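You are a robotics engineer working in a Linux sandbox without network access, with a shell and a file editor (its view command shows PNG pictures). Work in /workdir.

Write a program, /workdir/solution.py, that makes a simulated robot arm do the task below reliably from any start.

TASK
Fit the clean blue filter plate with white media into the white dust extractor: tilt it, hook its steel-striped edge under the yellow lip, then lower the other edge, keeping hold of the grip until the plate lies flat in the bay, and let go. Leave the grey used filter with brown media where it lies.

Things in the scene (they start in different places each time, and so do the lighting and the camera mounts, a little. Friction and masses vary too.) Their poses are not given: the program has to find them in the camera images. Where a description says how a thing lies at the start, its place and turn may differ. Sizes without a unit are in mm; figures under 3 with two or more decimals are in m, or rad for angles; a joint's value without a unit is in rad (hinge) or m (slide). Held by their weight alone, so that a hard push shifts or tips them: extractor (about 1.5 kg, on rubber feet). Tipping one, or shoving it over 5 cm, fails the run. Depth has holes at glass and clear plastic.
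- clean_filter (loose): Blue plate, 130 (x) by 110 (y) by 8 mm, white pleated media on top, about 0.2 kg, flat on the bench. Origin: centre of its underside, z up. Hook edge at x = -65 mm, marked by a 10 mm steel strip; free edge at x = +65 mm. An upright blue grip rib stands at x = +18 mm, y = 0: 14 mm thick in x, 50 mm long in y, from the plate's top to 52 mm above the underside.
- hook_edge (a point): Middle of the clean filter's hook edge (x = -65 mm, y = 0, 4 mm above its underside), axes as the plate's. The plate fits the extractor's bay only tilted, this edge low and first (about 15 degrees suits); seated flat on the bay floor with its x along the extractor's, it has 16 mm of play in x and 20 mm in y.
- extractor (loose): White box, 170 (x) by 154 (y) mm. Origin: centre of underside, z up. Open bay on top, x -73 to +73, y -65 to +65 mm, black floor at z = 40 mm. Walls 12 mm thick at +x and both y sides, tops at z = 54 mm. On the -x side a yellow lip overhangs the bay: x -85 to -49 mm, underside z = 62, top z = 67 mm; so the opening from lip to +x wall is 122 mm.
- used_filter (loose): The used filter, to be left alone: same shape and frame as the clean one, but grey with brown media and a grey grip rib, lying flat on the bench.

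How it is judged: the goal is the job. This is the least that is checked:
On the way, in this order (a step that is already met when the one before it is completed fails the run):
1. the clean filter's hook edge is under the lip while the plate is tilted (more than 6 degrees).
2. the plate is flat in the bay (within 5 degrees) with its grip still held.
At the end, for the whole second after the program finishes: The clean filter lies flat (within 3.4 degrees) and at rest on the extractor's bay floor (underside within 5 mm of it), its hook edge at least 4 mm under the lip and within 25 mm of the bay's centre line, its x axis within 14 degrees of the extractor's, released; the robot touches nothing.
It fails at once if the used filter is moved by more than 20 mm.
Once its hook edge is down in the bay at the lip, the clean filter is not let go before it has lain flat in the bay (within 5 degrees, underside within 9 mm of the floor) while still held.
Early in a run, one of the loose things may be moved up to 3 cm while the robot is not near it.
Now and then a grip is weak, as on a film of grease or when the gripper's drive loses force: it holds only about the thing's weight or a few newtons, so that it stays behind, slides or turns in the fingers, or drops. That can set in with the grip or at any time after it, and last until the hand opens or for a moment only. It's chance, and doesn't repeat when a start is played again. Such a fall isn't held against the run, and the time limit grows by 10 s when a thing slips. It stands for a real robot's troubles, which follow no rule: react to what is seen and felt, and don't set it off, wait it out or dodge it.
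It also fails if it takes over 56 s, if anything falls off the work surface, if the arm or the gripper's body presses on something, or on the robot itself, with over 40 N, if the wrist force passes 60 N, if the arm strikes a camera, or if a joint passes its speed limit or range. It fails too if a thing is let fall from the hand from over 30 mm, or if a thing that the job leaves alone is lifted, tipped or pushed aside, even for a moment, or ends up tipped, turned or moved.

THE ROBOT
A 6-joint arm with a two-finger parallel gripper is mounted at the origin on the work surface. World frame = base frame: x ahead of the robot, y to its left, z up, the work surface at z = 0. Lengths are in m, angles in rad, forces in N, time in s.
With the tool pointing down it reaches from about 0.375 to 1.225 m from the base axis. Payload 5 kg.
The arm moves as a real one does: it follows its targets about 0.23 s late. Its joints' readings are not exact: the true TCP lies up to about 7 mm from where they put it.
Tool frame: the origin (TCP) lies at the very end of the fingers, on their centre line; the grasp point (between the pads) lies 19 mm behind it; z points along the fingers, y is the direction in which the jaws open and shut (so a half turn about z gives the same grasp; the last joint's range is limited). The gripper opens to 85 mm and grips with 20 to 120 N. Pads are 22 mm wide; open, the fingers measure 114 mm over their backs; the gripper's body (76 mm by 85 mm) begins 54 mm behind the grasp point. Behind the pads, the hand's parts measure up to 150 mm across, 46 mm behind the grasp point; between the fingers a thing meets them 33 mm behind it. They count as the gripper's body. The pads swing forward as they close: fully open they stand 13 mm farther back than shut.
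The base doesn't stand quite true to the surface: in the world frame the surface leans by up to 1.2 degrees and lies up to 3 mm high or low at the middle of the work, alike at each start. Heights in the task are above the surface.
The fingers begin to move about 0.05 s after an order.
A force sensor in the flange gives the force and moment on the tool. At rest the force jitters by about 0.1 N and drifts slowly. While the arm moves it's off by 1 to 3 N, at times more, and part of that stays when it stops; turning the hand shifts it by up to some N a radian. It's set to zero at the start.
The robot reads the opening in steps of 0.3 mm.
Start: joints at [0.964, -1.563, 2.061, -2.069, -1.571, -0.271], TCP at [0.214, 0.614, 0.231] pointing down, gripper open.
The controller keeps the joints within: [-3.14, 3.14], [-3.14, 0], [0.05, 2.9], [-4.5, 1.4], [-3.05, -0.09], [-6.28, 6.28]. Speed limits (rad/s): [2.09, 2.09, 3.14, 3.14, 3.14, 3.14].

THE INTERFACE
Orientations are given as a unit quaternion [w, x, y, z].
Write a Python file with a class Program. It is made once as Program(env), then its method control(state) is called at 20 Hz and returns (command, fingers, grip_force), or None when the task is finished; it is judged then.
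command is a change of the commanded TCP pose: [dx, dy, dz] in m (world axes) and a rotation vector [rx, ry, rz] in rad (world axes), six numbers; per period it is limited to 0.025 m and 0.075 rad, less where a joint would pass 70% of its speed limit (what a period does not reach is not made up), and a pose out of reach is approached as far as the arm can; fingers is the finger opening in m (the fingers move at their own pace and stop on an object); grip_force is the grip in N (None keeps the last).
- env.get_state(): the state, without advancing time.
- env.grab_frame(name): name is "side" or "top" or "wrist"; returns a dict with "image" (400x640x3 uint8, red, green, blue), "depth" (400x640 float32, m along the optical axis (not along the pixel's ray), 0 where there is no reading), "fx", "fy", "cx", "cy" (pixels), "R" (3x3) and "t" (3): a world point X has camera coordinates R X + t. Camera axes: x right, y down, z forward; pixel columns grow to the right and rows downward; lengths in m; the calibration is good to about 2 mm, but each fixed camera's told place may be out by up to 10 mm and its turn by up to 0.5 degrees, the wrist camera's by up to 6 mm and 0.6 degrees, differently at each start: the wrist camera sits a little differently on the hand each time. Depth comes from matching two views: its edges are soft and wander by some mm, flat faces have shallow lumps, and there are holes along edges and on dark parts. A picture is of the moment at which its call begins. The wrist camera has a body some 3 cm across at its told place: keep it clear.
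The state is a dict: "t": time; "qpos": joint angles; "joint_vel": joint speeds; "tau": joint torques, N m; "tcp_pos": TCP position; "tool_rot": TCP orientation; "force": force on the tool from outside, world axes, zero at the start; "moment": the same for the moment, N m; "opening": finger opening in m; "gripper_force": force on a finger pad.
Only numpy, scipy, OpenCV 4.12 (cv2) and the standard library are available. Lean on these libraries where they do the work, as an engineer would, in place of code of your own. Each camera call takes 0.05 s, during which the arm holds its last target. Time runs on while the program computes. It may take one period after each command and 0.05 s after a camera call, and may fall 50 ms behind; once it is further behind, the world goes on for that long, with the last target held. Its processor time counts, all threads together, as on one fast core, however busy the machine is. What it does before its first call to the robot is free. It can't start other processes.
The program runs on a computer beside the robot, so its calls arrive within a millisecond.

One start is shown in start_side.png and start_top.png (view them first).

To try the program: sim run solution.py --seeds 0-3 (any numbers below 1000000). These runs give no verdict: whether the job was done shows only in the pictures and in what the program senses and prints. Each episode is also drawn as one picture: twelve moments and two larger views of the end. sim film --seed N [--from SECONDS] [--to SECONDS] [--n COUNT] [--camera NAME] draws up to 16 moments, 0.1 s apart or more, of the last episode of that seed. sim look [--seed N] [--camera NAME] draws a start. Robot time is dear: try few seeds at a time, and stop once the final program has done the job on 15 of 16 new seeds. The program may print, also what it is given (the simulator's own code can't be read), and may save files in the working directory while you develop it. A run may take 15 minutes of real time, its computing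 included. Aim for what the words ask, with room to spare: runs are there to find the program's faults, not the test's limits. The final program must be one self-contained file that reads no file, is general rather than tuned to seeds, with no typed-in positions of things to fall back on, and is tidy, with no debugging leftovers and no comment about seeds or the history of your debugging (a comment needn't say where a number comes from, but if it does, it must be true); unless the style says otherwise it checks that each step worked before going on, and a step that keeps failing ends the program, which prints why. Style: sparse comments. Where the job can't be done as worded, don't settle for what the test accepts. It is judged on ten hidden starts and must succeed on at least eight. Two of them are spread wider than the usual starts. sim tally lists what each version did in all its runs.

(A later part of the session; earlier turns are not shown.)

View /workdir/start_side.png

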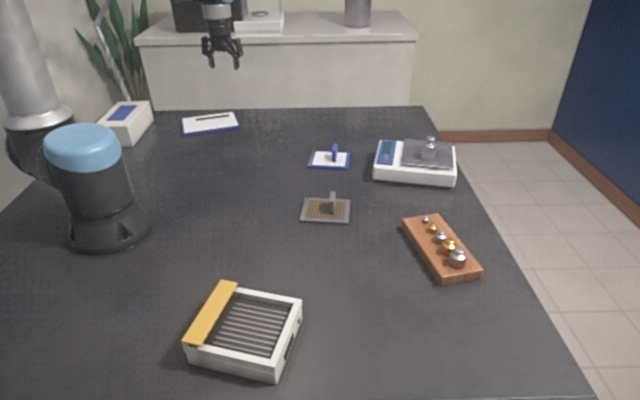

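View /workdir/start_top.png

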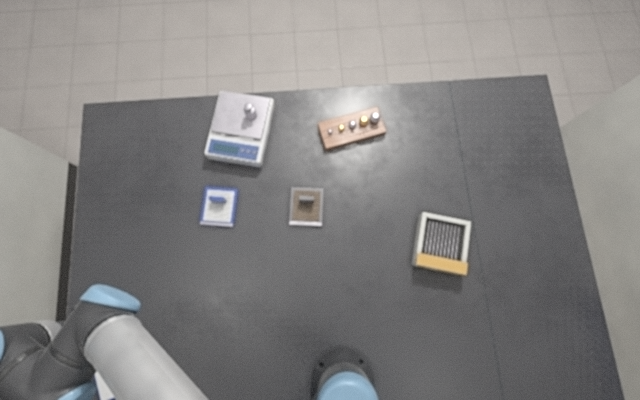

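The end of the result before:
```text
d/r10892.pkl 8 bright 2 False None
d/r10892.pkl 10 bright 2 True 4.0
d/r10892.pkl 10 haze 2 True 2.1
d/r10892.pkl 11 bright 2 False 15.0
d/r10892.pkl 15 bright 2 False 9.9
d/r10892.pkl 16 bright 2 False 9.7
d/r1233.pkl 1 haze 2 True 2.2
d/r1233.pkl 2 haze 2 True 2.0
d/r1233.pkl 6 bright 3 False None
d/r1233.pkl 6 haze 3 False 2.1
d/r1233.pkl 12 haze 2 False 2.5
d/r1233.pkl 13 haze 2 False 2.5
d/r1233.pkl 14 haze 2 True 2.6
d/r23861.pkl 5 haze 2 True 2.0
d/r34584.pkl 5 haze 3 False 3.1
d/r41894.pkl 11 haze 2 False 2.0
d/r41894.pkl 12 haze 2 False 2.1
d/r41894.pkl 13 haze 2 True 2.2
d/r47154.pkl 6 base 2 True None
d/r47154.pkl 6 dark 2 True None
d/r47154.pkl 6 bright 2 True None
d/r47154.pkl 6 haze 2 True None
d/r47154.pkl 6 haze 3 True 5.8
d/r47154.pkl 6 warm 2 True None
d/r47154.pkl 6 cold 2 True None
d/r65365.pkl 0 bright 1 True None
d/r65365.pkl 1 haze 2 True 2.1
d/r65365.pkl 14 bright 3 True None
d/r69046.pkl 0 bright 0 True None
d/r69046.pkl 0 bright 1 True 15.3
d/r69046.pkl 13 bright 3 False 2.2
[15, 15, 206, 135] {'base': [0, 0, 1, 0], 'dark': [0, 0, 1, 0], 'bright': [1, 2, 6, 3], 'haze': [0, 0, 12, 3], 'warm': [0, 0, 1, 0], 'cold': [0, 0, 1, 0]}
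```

```bash
cd /workdir; sed -n '/^class Program/,$p' solution.py; python3 -m pyflakes solution.py 2>&1 | head; sim run solution.py --seeds 1000-1007
```

```text
class Program:
    def __init__(self, env):
        cv2.setNumThreads(1)
        self.env = env
        self.state = self.target = self.home = None
        self.bench = self.plate = self.box = self.clutter = self.pickup_place = None
        self.in_hand = self.first_hold = None
        self.entered = False
        self.fingers = JAWS_OPEN
        self.steps = self.run()

    def control(self, state):
        self.state = state
        command = next(self.steps, None)
        return None if command is None else (command, self.fingers, GRIP_FORCE)

    def say(self, text):
        print(f"{self.state['t']:5.1f} s: {text}")

    # Motion

    def tool(self):
        turn = Rotation.from_quat(np.roll(self.state["tool_rot"], -1))
        return pose(self.state["tcp_pos"], turn.as_rotvec())

    def step_to(self, T):
        command = np.r_[T[:3, 3] - self.target[:3, 3], rotvec(T @ inv(self.target))]
        self.target = T
        return command

    def wait(self, seconds):
        for _ in range(round(seconds / DT)):
            yield np.zeros(6)

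    def halt(self):
        """Take the target back to where the arm is now."""
        here = self.tool()
        for _ in range(6):
            distance, angle = gap(self.target, here)
            share = 1 / max(1, distance / 0.015, angle / 0.05)
            D = inv(self.target) @ here
            yield self.step_to(self.target @ pose(share * D[:3, 3], share * rotvec(D)))

    def move(self, goal, speed=0.35, spin=1.3, bulge=0.0, max_force=20.0):
        """Go smoothly to the goal and come to rest; stop on a collision or a lost plate."""
        start, rest_force = self.target, self.state["force"].copy()
        a, b = start[:3, 3], goal[:3, 3]
        turn = wrap(yaw(goal) - yaw(start))
        swing = wrap(np.arctan2(b[1], b[0]) - np.arctan2(a[1], a[0]))
        last_joint = self.state["qpos"][5] + swing - turn
        if abs(last_joint) > 6.0:
            turn += 2 * np.pi * np.sign(last_joint)
        tip = rotvec(inv(start) @ pose(rotvec=(0, 0, -turn)) @ goal)
        length = np.linalg.norm(np.diff(arc(a, b, np.linspace(0, 1, 20), bulge), axis=0), axis=1).sum()
        angle = max(np.hypot(turn, np.linalg.norm(tip)), 0.7 * abs(swing - turn))
        seconds = max(np.pi / 2 * max(length / speed, angle / spin), 2 * np.sqrt(length), 0.2)
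        u = (1 - np.cos(np.linspace(0, np.pi, int(seconds / DT) + 2)[1:])) / 2
        u = np.r_[u, np.ones(8)]
        for share, point in zip(u, arc(a, b, u, bulge)):
            T = pose(rotvec=(0, 0, share * turn)) @ start @ pose(rotvec=share * tip)
            T[:3, 3] = point
            yield self.step_to(T)
            force = np.linalg.norm(self.state["force"] - rest_force)
            if force > max_force:
                yield from self.halt()
                raise Setback(f"met something with {force:.0f} N")
            if self.in_hand is not None and not self.holding():
                self.plate = self.tool() @ self.in_hand
                self.in_hand = None
                yield from self.halt()
                raise Setback("the plate slipped out of the fingers")
        if gap(self.tool(), goal)[0] > 0.002 or gap(self.tool(), goal)[1] > 0.01:
            yield from self.wait(0.3)
            self.target = self.tool()

    def move_plate(self, goal, **limits):
        yield from self.move(goal @ inv(self.in_hand), **limits)

    def touch_down(self, travel):
        """Lower the held plate slowly until it bears on something."""
        rest_force = self.state["force"][2]
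        step = 0.005 * DT
        for _ in range(int(travel / step)):
            yield self.step_to(raised(self.target, -step))
            if self.state["force"][2] - rest_force > 3.5:
                break
        yield from self.halt()

    def holding(self):
        return 0.008 < self.state["opening"] < 0.022

    def let_go(self):
        self.in_hand, self.fingers = None, JAWS_OPEN
        for _ in range(30):
            yield np.zeros(6)
            if self.state["opening"] > JAWS_OPEN - 0.005:
                return
        raise Setback("the fingers did not open")

    # Looking

    def look(self, camera):
        self.state = self.env.get_state()
        return View(self.env.grab_frame(camera))

    def survey(self):
        """Find the bench, the plate and the extractor with the fixed cameras."""
        plate = box = None
        for camera in ("top", "side"):
            view = self.look(camera)
            bench = view.bench()
            plate = view.rough_plate(bench) if plate is None else plate
            box = view.rough_extractor(bench) if box is None else box
            if camera == "top":
                _, _, z = view.coordinates(bench)
                standing = (z > 0.02) & ~grow(z > 0.16, 15)
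                self.bench, things = bench, view.points[standing & despeckle(standing)]
            if plate is not None and box is not None:
                x, y, _ = local(box, things).T
                others = (np.maximum(abs(x), abs(y)) > 0.1) & (np.hypot(*local(plate, things).T[:2]) > 0.06)
                self.plate, self.box, self.clutter = plate, box, things[others]
                return
        # The arm may be in the way: look again with it further aside.
        self.home = pose(rotvec=(0, 0, 0.2)) @ self.home
        raise Setback(f"cannot see the {'clean filter' if plate is None else 'extractor'}")

    def check_hold(self):
        """Measure how the plate sits in the hand; returns the picture."""
        for search in (False, False, True):
            view = self.look("wrist")
            plate = view.plate(self.tool() @ self.in_hand, search)
            if plate is not None:
                self.plate, self.in_hand = plate, inv(self.tool()) @ plate
                return view
        raise Setback("cannot see the plate in the hand")

    def slippage(self):
        """How far the fingertips have slid and turned on the rib since they closed."""
        return gap(inv(self.first_hold), inv(self.in_hand))

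    def check_fit(self):
        """Measure the held plate and the lip; returns the plate's pose in the extractor."""
        box = self.check_hold().extractor(self.box)
        if box is not None:
            self.box = box
        return inv(self.box) @ self.plate

    def under_lip(self, depth):
        hook = inv(self.box) @ self.plate @ HOOK
        x, y, z = hook[:3, 3]
        return (LIP_BACK < x < LIP_EDGE - depth and abs(y) < 0.02
                and FLOOR - 0.005 < z < LIP_UNDER and abs(yaw(hook)) < 0.25)

    def seated(self):
        fit = inv(self.box) @ self.plate
        return self.under_lip(0.006) and abs(fit[2, 3] - FLOOR) < 0.003 and lean(fit) < np.radians(2.5)

    # The job

    def find_plate(self):
        """Bring the wrist camera over the plate and measure it."""
        for height in (0.14, 0.25):
            x, y, _ = local(self.bench, self.plate[:3, 3])
            spot = self.bench @ pose((x, y, 0), (0, 0, yaw(self.plate)))
            by_box = gap(spot, self.box)[0] < 0.16
            yield from self.move(spot @ pose((0, -0.01, height + by_box * FLOOR)) @ GRASP)
            plate = self.look("wrist").plate(spot, search=True)
            if plate is not None:
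                self.plate = plate
                return
        self.plate = None
        raise Setback("the wrist camera cannot find the plate")

    def pick(self):
        yield from self.find_plate()
        if lean(self.plate) > np.radians(50):
            raise Setback("the plate lies too steeply to be gripped")
        for _ in range(3):
            aim = self.plate
            yield from self.move(aim @ pose((0, 0, 0.05)) @ GRASP)
            plate = self.look("wrist").plate(aim)
            if plate is None:
                raise Setback("lost sight of the plate")
            self.plate = plate
            if gap(aim, plate)[0] < 0.006 and gap(aim, plate)[1] < 0.08:
                break
        else:
            raise Setback("the plate does not lie still")
        rest = inv(self.bench) @ self.plate
        if self.pickup_place is None or (rest[2, 3] < 0.02 and lean(rest) < np.radians(2)):
            self.pickup_place = self.plate
        yield from self.move(self.plate @ GRASP, speed=0.1, max_force=10)
        self.fingers = 0.0
        for _ in range(25):
            yield np.zeros(6)
            if self.state["gripper_force"] > GRIP_FORCE / 2:
                break
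        yield from self.wait(0.15)
        if not self.holding():
            raise Setback("the fingers missed the rib")
        if self.state["gripper_force"] < GRIP_FORCE / 2 and not self.entered:
            raise Setback("the grip is weak")
        self.first_hold = self.in_hand = inv(self.tool()) @ self.plate
        self.check_fit()
        self.first_hold = self.in_hand

    def route(self, goal):
        """The detour that passes over the fewest things, and the highest thing along it."""
        a, b, u = self.target[:3, 3], goal[:3, 3], np.linspace(0, 1, 25)
        tree = cKDTree(self.clutter[:, :2])

        def cost(bulge):
            path = arc(a, b, u, bulge)[:, :2]
            if bulge and np.hypot(*path[3:-3].T).min() < MIN_REACH:
                return np.inf
            overlap = np.maximum(0, 1 - tree.query(path)[0] / (1.5 * SWEEP))
            return np.linalg.norm(np.diff(path, axis=0), axis=1) @ (1 + 8 * overlap[1:])

        bulge = min(0.02 * np.arange(-10, 11), key=cost)
        below = cKDTree(arc(a, b, u, bulge)[:, :2]).query(self.clutter[:, :2])[0] < SWEEP + 0.02
        return bulge, local(self.bench, self.clutter[below])[:, 2].max(initial=LIP_TOP)

    def may_regrip(self):
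        """The plate can go straight back down, and has not yet been in the bay."""
        return not self.entered and np.hypot(*(self.plate - self.pickup_place)[:2, 3]) < 0.06

    def carry(self):
        """Lift the plate and bring it, tilted, over the bay."""
        view = self.look("top")
        box = view.rough_extractor(self.bench)
        if box is not None:
            self.box = box
        bulge, tallest = self.route(self.box @ HOVER @ GRASP)
        lowest = local(self.bench, self.plate[:3, 3])[2] - PLATE_X * np.sin(lean(self.plate))
        yield from self.move(raised(self.target, max(0.02, tallest + 0.03 - lowest)), speed=0.2)
        self.check_hold()
        slid, turned = self.slippage()
        if (slid > 0.008 or turned > np.radians(8)) and self.may_regrip():
            raise Setback(f"the plate slid {slid * 1000:.0f} mm in the fingers as it was lifted")
        yield from self.move_plate(raised(self.box @ HOVER, tallest - LIP_TOP), bulge=bulge)
        for offset in ((0.025, 0, 0.02), (0.03, -0.02, 0.08), None):
            box = self.check_hold().extractor(self.box)
            if box is not None:
                self.box = box
                return
            if offset:
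                yield from self.move_plate(self.box @ pose(offset) @ HOVER)
        raise Setback("the wrist camera cannot find the lip")

    def guide(self, waypoint, speed):
        """Move the plate to a pose in the extractor's frame and see that it got there."""
        def reachable():
            # A hook edge that has sunk to the floor stays there: lifting it with a
            # weak grip would only draw the fingers off the rib.
            now, wanted = (inv(self.box) @ self.plate @ HOOK)[2, 3], (waypoint @ HOOK)[2, 3]
            sunk = now < FLOOR + 0.006 and wanted < LIP_UNDER
            return raised(waypoint, FLOOR + 0.0045 - wanted) if sunk else waypoint

        for _ in range(3):
            yield from self.move_plate(self.box @ reachable(), speed=speed, spin=0.5, max_force=10)
            distance, angle = gap(self.check_fit() @ HOOK, reachable() @ HOOK)
            if distance < 0.0035 and angle < np.radians(2.5):
                return
        raise Setback(f"the plate stays {distance * 1000:.0f} mm, {np.degrees(angle):.0f} degrees off its path")

    def insert(self):
        """Hook the tilted plate under the lip and lower it flat."""
        if not self.under_lip(-0.02):
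            distance, angle = gap(inv(self.box) @ self.plate, HOVER)
            if distance > 0.012 or angle > np.radians(5):
                yield from self.guide(HOVER, 0.15)
            yield from self.guide(ENTRY, 0.1)
        self.entered = True
        if not self.under_lip(0):
            yield from self.guide(DIPPED, 0.06)
        yield from self.guide(HOOKED, 0.05)
        yield from self.guide(LOWERED, 0.05)
        yield from self.guide(LEVEL, 0.03)
        yield from self.touch_down(0.007)
        self.check_fit()
        if not (self.seated() and self.holding()):
            raise Setback("the plate is not held flat in the bay")

    def release(self):
        yield from self.let_go()
        yield from self.move(self.target @ pose((0, 0, -0.09)), speed=0.15)
        view = self.look("wrist")
        plate, box = view.plate(self.plate), view.extractor(self.box)
        if plate is None or box is None:
            raise Setback("cannot see the fitted plate")
        self.plate, self.box = plate, box
        if not self.seated():
            raise Setback("the plate did not stay seated")

    def back_off(self):
        """Make ready for another attempt. A plate that has been in the bay is kept in the hand."""
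        if self.in_hand is not None and self.holding():
            self.plate = self.tool() @ self.in_hand
            if not self.may_regrip():
                self.check_fit()
                return
            yield from self.move_plate(raised(self.pickup_place, 0.004), speed=0.15, max_force=10)
            yield from self.touch_down(0.007)
            self.plate = self.pickup_place
        yield from self.let_go()
        yield from self.move(self.target @ pose((0, 0, -0.05)))

    def run(self):
        self.target = self.home = self.tool()
        for attempt in range(ATTEMPTS):
            try:
                if attempt:
                    yield from self.back_off()
                if self.plate is None:
                    yield from self.move(self.home)
                    self.survey()
                if self.in_hand is None:
                    yield from self.pick()
                if not self.under_lip(-0.02):
                    yield from self.carry()
                yield from self.insert()
                yield from self.release()
                self.say("the filter is fitted")
                return
            except Setback as setback:
                self.say(setback)
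        self.say(f"giving up after {ATTEMPTS} attempts")
seed 1000: ran (26.85 s)
  peaks (forces smoothed over 0.04 s; joint_speed as a share of its limit): {'wrist_N': 11.59, 'joint_speed': 0.5}
  printed:
      7.3 s: the plate slipped out of the fingers
     25.5 s: the filter is fitted
seed 1001: ran (20.95 s)
  peaks (forces smoothed over 0.04 s; joint_speed as a share of its limit): {'wrist_N': 8.05, 'joint_speed': 0.35}
  printed:
     19.6 s: the filter is fitted
seed 1002: ran (21.95 s)
  peaks (forces smoothed over 0.04 s; joint_speed as a share of its limit): {'wrist_N': 10.3, 'joint_speed': 0.42}
  printed:
     20.6 s: the filter is fitted
seed 1003: ran (20.9 s)
  peaks (forces smoothed over 0.04 s; joint_speed as a share of its limit): {'wrist_N': 7.09, 'joint_speed': 0.37}
  printed:
     19.6 s: the filter is fitted
seed 1004: ran (21.2 s)
  peaks (forces smoothed over 0.04 s; joint_speed as a share of its limit): {'wrist_N': 9.19, 'joint_speed': 0.53}
  printed:
     19.9 s: the filter is fitted
seed 1005: ran (20.1 s)
  peaks (forces smoothed over 0.04 s; joint_speed as a share of its limit): {'wrist_N': 7.27, 'joint_speed': 0.56}
  printed:
     18.8 s: the filter is fitted
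seed 1006: ran (20.95 s)
  peaks (forces smoothed over 0.04 s; joint_speed as a share of its limit): {'wrist_N': 8.75, 'joint_speed': 0.44}
  printed:
     19.6 s: the filter is fitted
seed 1007: ran (20.25 s)
  peaks (forces smoothed over 0.04 s; joint_speed as a share of its limit): {'wrist_N': 15.17, 'joint_speed': 0.36}
  printed:
     18.9 s: the filter is fitted
seed 1000 drawn, picture: /workdir/pics/film_42_1000.png
seed 1001 drawn, picture: /workdir/pics/film_42_1001.png
seed 1002 drawn, picture: /workdir/pics/film_42_1002.png
seed 1003 drawn, picture: /workdir/pics/film_42_1003.png
seed 1004 drawn, picture: /workdir/pics/film_42_1004.png
seed 1005 drawn, picture: /workdir/pics/film_42_1005.png
seed 1006 drawn, picture: /workdir/pics/film_42_1006.png
seed 1007 drawn, picture: /workdir/pics/film_42_1007.png
8 run
```

```bash
cd /workdir; sim run solution.py --seeds 1008-1015 | grep -v drawn; python3 - <<'E'
import cv2,glob,numpy as np
ims=[cv2.resize(cv2.imread(sorted(glob.glob(f'pics/film_*_{s}.png'))[-1])[675:],(640,240),interpolation=cv2.INTER_AREA) for s in range(1000,1016)]
ims+=[ims[0]*0]*2
cv2.imwrite('a.png',np.vstack([np.hstack(ims[i:i+3]) for i in range(0,18,3)]))
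E
sim tally
```

View /workdir/a.png

```text
seed 1008: ran (21.25 s)
  peaks (forces smoothed over 0.04 s; joint_speed as a share of its limit): {'wrist_N': 12.04, 'joint_speed': 0.59}
  printed:
     19.9 s: the filter is fitted
seed 1009: ran (21.15 s)
  peaks (forces smoothed over 0.04 s; joint_speed as a share of its limit): {'wrist_N': 11.54, 'joint_speed': 0.41}
  printed:
     19.8 s: the filter is fitted
seed 1010: ran (19.95 s)
  peaks (forces smoothed over 0.04 s; joint_speed as a share of its limit): {'wrist_N': 7.13, 'joint_speed': 0.59}
  printed:
     18.6 s: the filter is fitted
seed 1011: ran (20.2 s)
  peaks (forces smoothed over 0.04 s; joint_speed as a share of its limit): {'wrist_N': 9.16, 'joint_speed': 0.42}
  printed:
     18.9 s: the filter is fitted
seed 1012: ran (20.35 s)
  peaks (forces smoothed over 0.04 s; joint_speed as a share of its limit): {'wrist_N': 10.0, 'joint_speed': 0.5}
  printed:
     19.0 s: the filter is fitted
seed 1013: ran (21.15 s)
  peaks (forces smoothed over 0.04 s; joint_speed as a share of its limit): {'wrist_N': 9.86, 'joint_speed': 0.26}
  printed:
     19.8 s: the filter is fitted
seed 1014: ran (19.9 s)
  peaks (forces smoothed over 0.04 s; joint_speed as a share of its limit): {'wrist_N': 11.33, 'joint_speed': 0.39}
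  printed:
     18.6 s: the filter is fitted
seed 1015: ran (22.2 s)
  peaks (forces smoothed over 0.04 s; joint_speed as a share of its limit): {'wrist_N': 10.63, 'joint_speed': 0.49}
  printed:
     20.9 s: the filter is fitted
8 run
version 1, cap.py: 8 runs, on seeds 0-7; peak wrist force 0 N, highest fall 0 mm, largest shift of a thing to be left alone 0 mm
version 2, ex.py: 2 runs, on seeds 0,7; peak wrist force 18 N, highest fall 0 mm, largest shift of a thing to be left alone 0 mm
version 3, dbg.py: 4 runs, on seeds 0-3; peak wrist force 9 N, highest fall 0 mm, largest shift of a thing to be left alone 0 mm
version 4, dbg.py: 4 runs, on seeds 0-3; peak wrist force 9 N, highest fall 0 mm, largest shift of a thing to be left alone 0 mm
version 5, dbg.py: 12 runs, on seeds 0-11; peak wrist force 14 N, highest fall 55 mm, largest shift of a thing to be left alone 0 mm
version 6, drop1.py: 1 runs, on seeds 12; peak wrist force 7 N, highest fall 14 mm, largest shift of a thing to be left alone 0 mm
version 7, drop2.py: 1 runs, on seeds 13; peak wrist force 10 N, highest fall 57 mm, largest shift of a thing to be left alone 0 mm
version 8, drop3.py: 1 runs, on seeds 14; peak wrist force 8 N, highest fall 6 mm, largest shift of a thing to be left alone 0 mm
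version 9, drop1.py: 1 runs, on seeds 11; peak wrist force 15 N, highest fall 0 mm, largest shift of a thing to be left alone 0 mm
version 10, solution.py as it stands: 16 runs, on seeds 1000-1015; peak wrist force 15 N, highest fall 0 mm, largest shift of a thing to be left alone 0 mm
```

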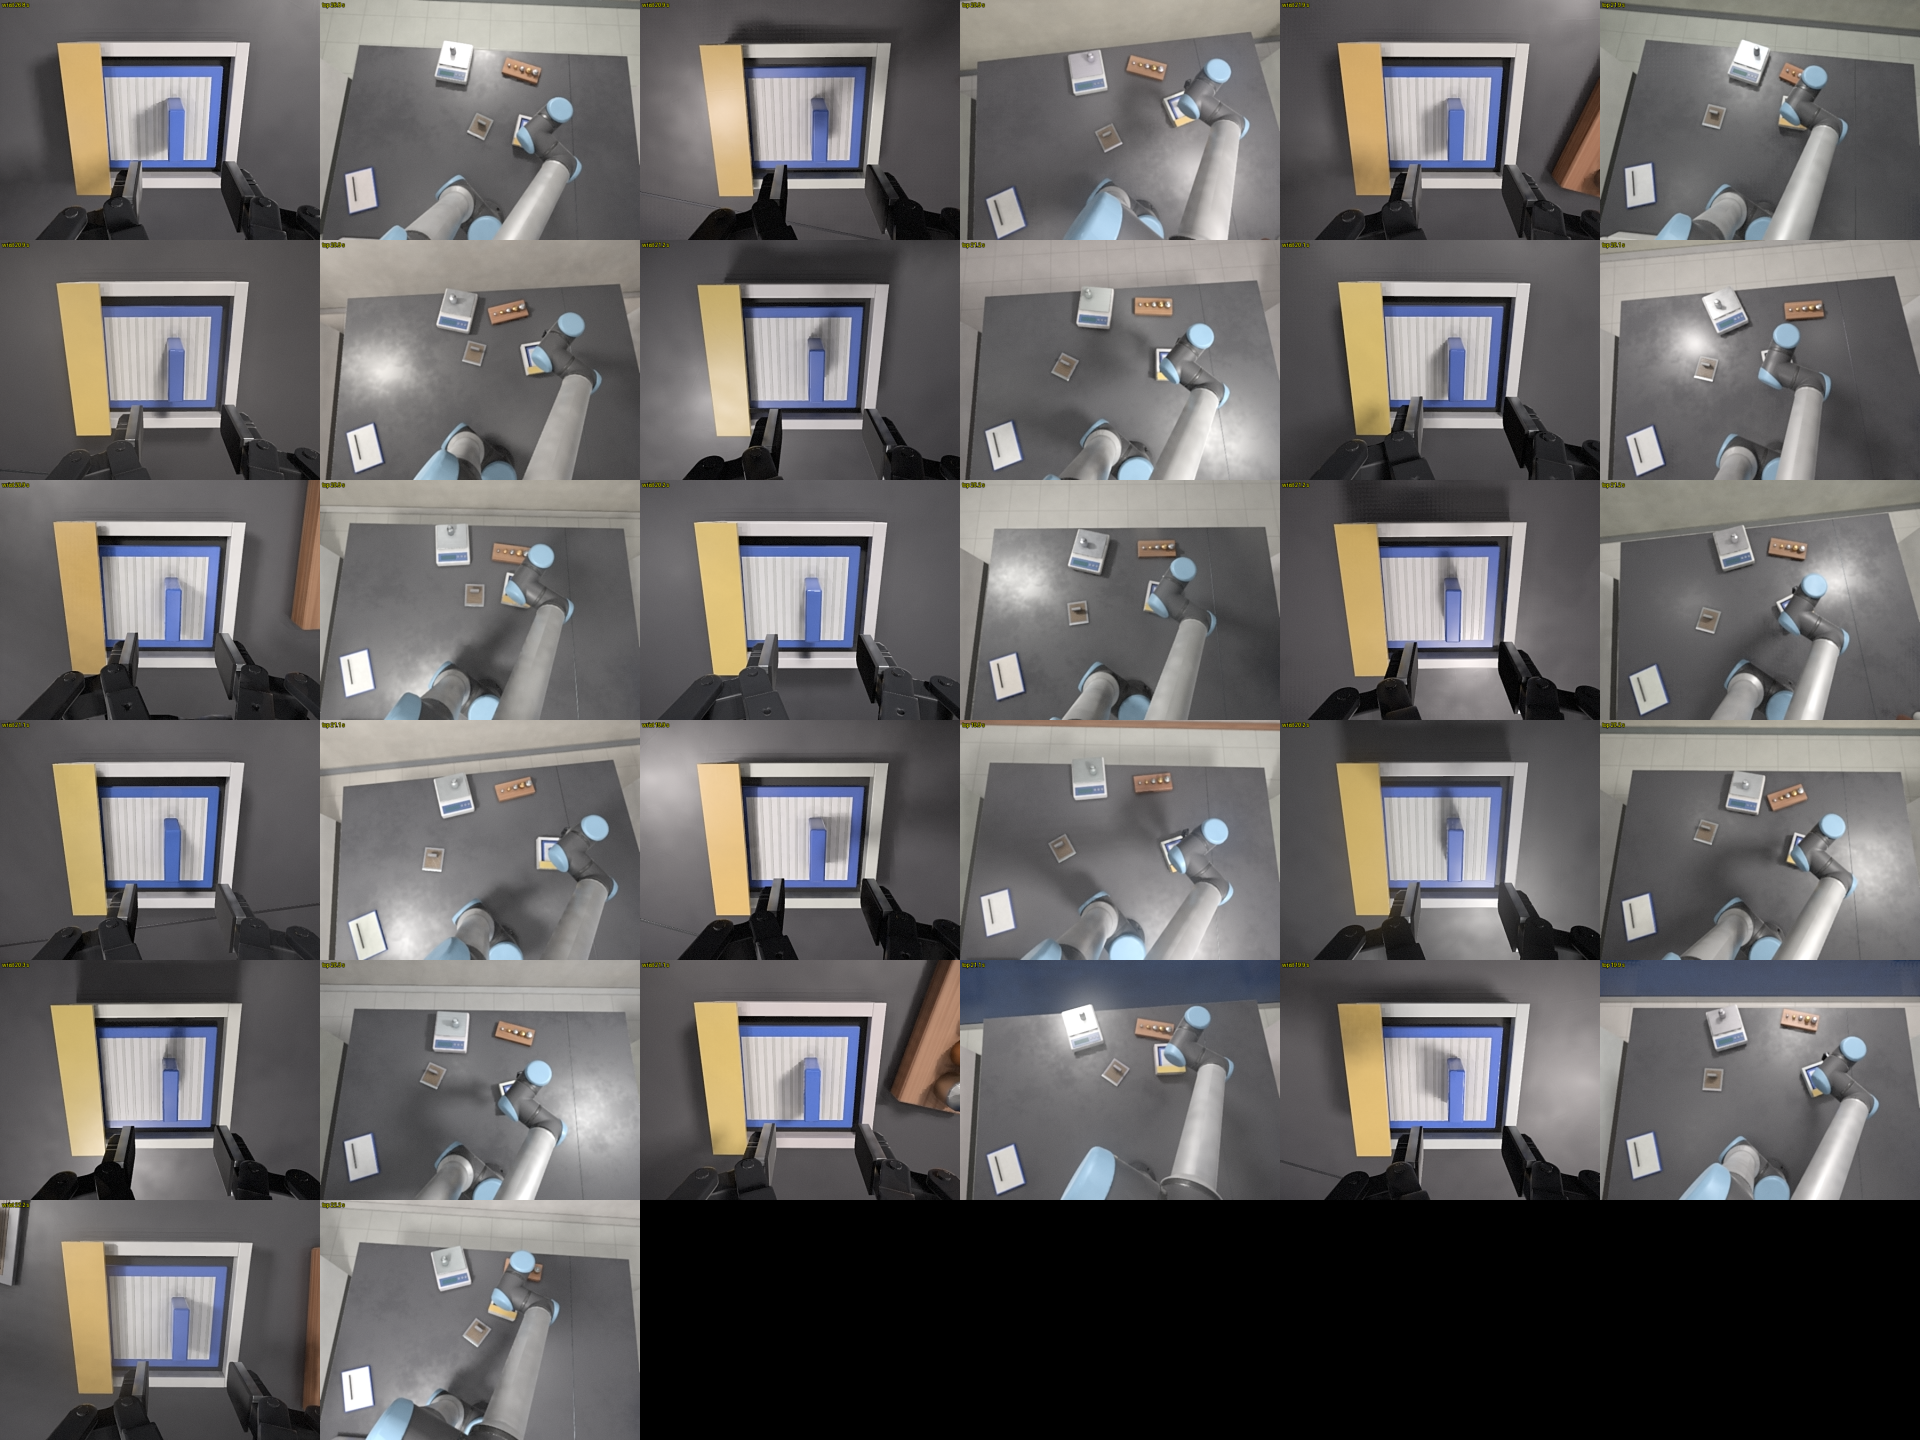

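```bash
cd /workdir; rm -rf d __pycache__ a.png b.png o.txt cap.py ex.py ed.py v.py t.py t2.py t3.py dbg.py dbgtail.py drop1.py drop2.py drop3.py droptail.py; ls; grep -nE "seed|pickle|open\(" solution.py; sim tally | tail -1
```

```text
pics
solution.py
start_side.png
start_top.png
version 10, solution.py as it stands: 16 runs, on seeds 1000-1015; peak wrist force 15 N, highest fall 0 mm, largest shift of a thing to be left alone 0 mm
```

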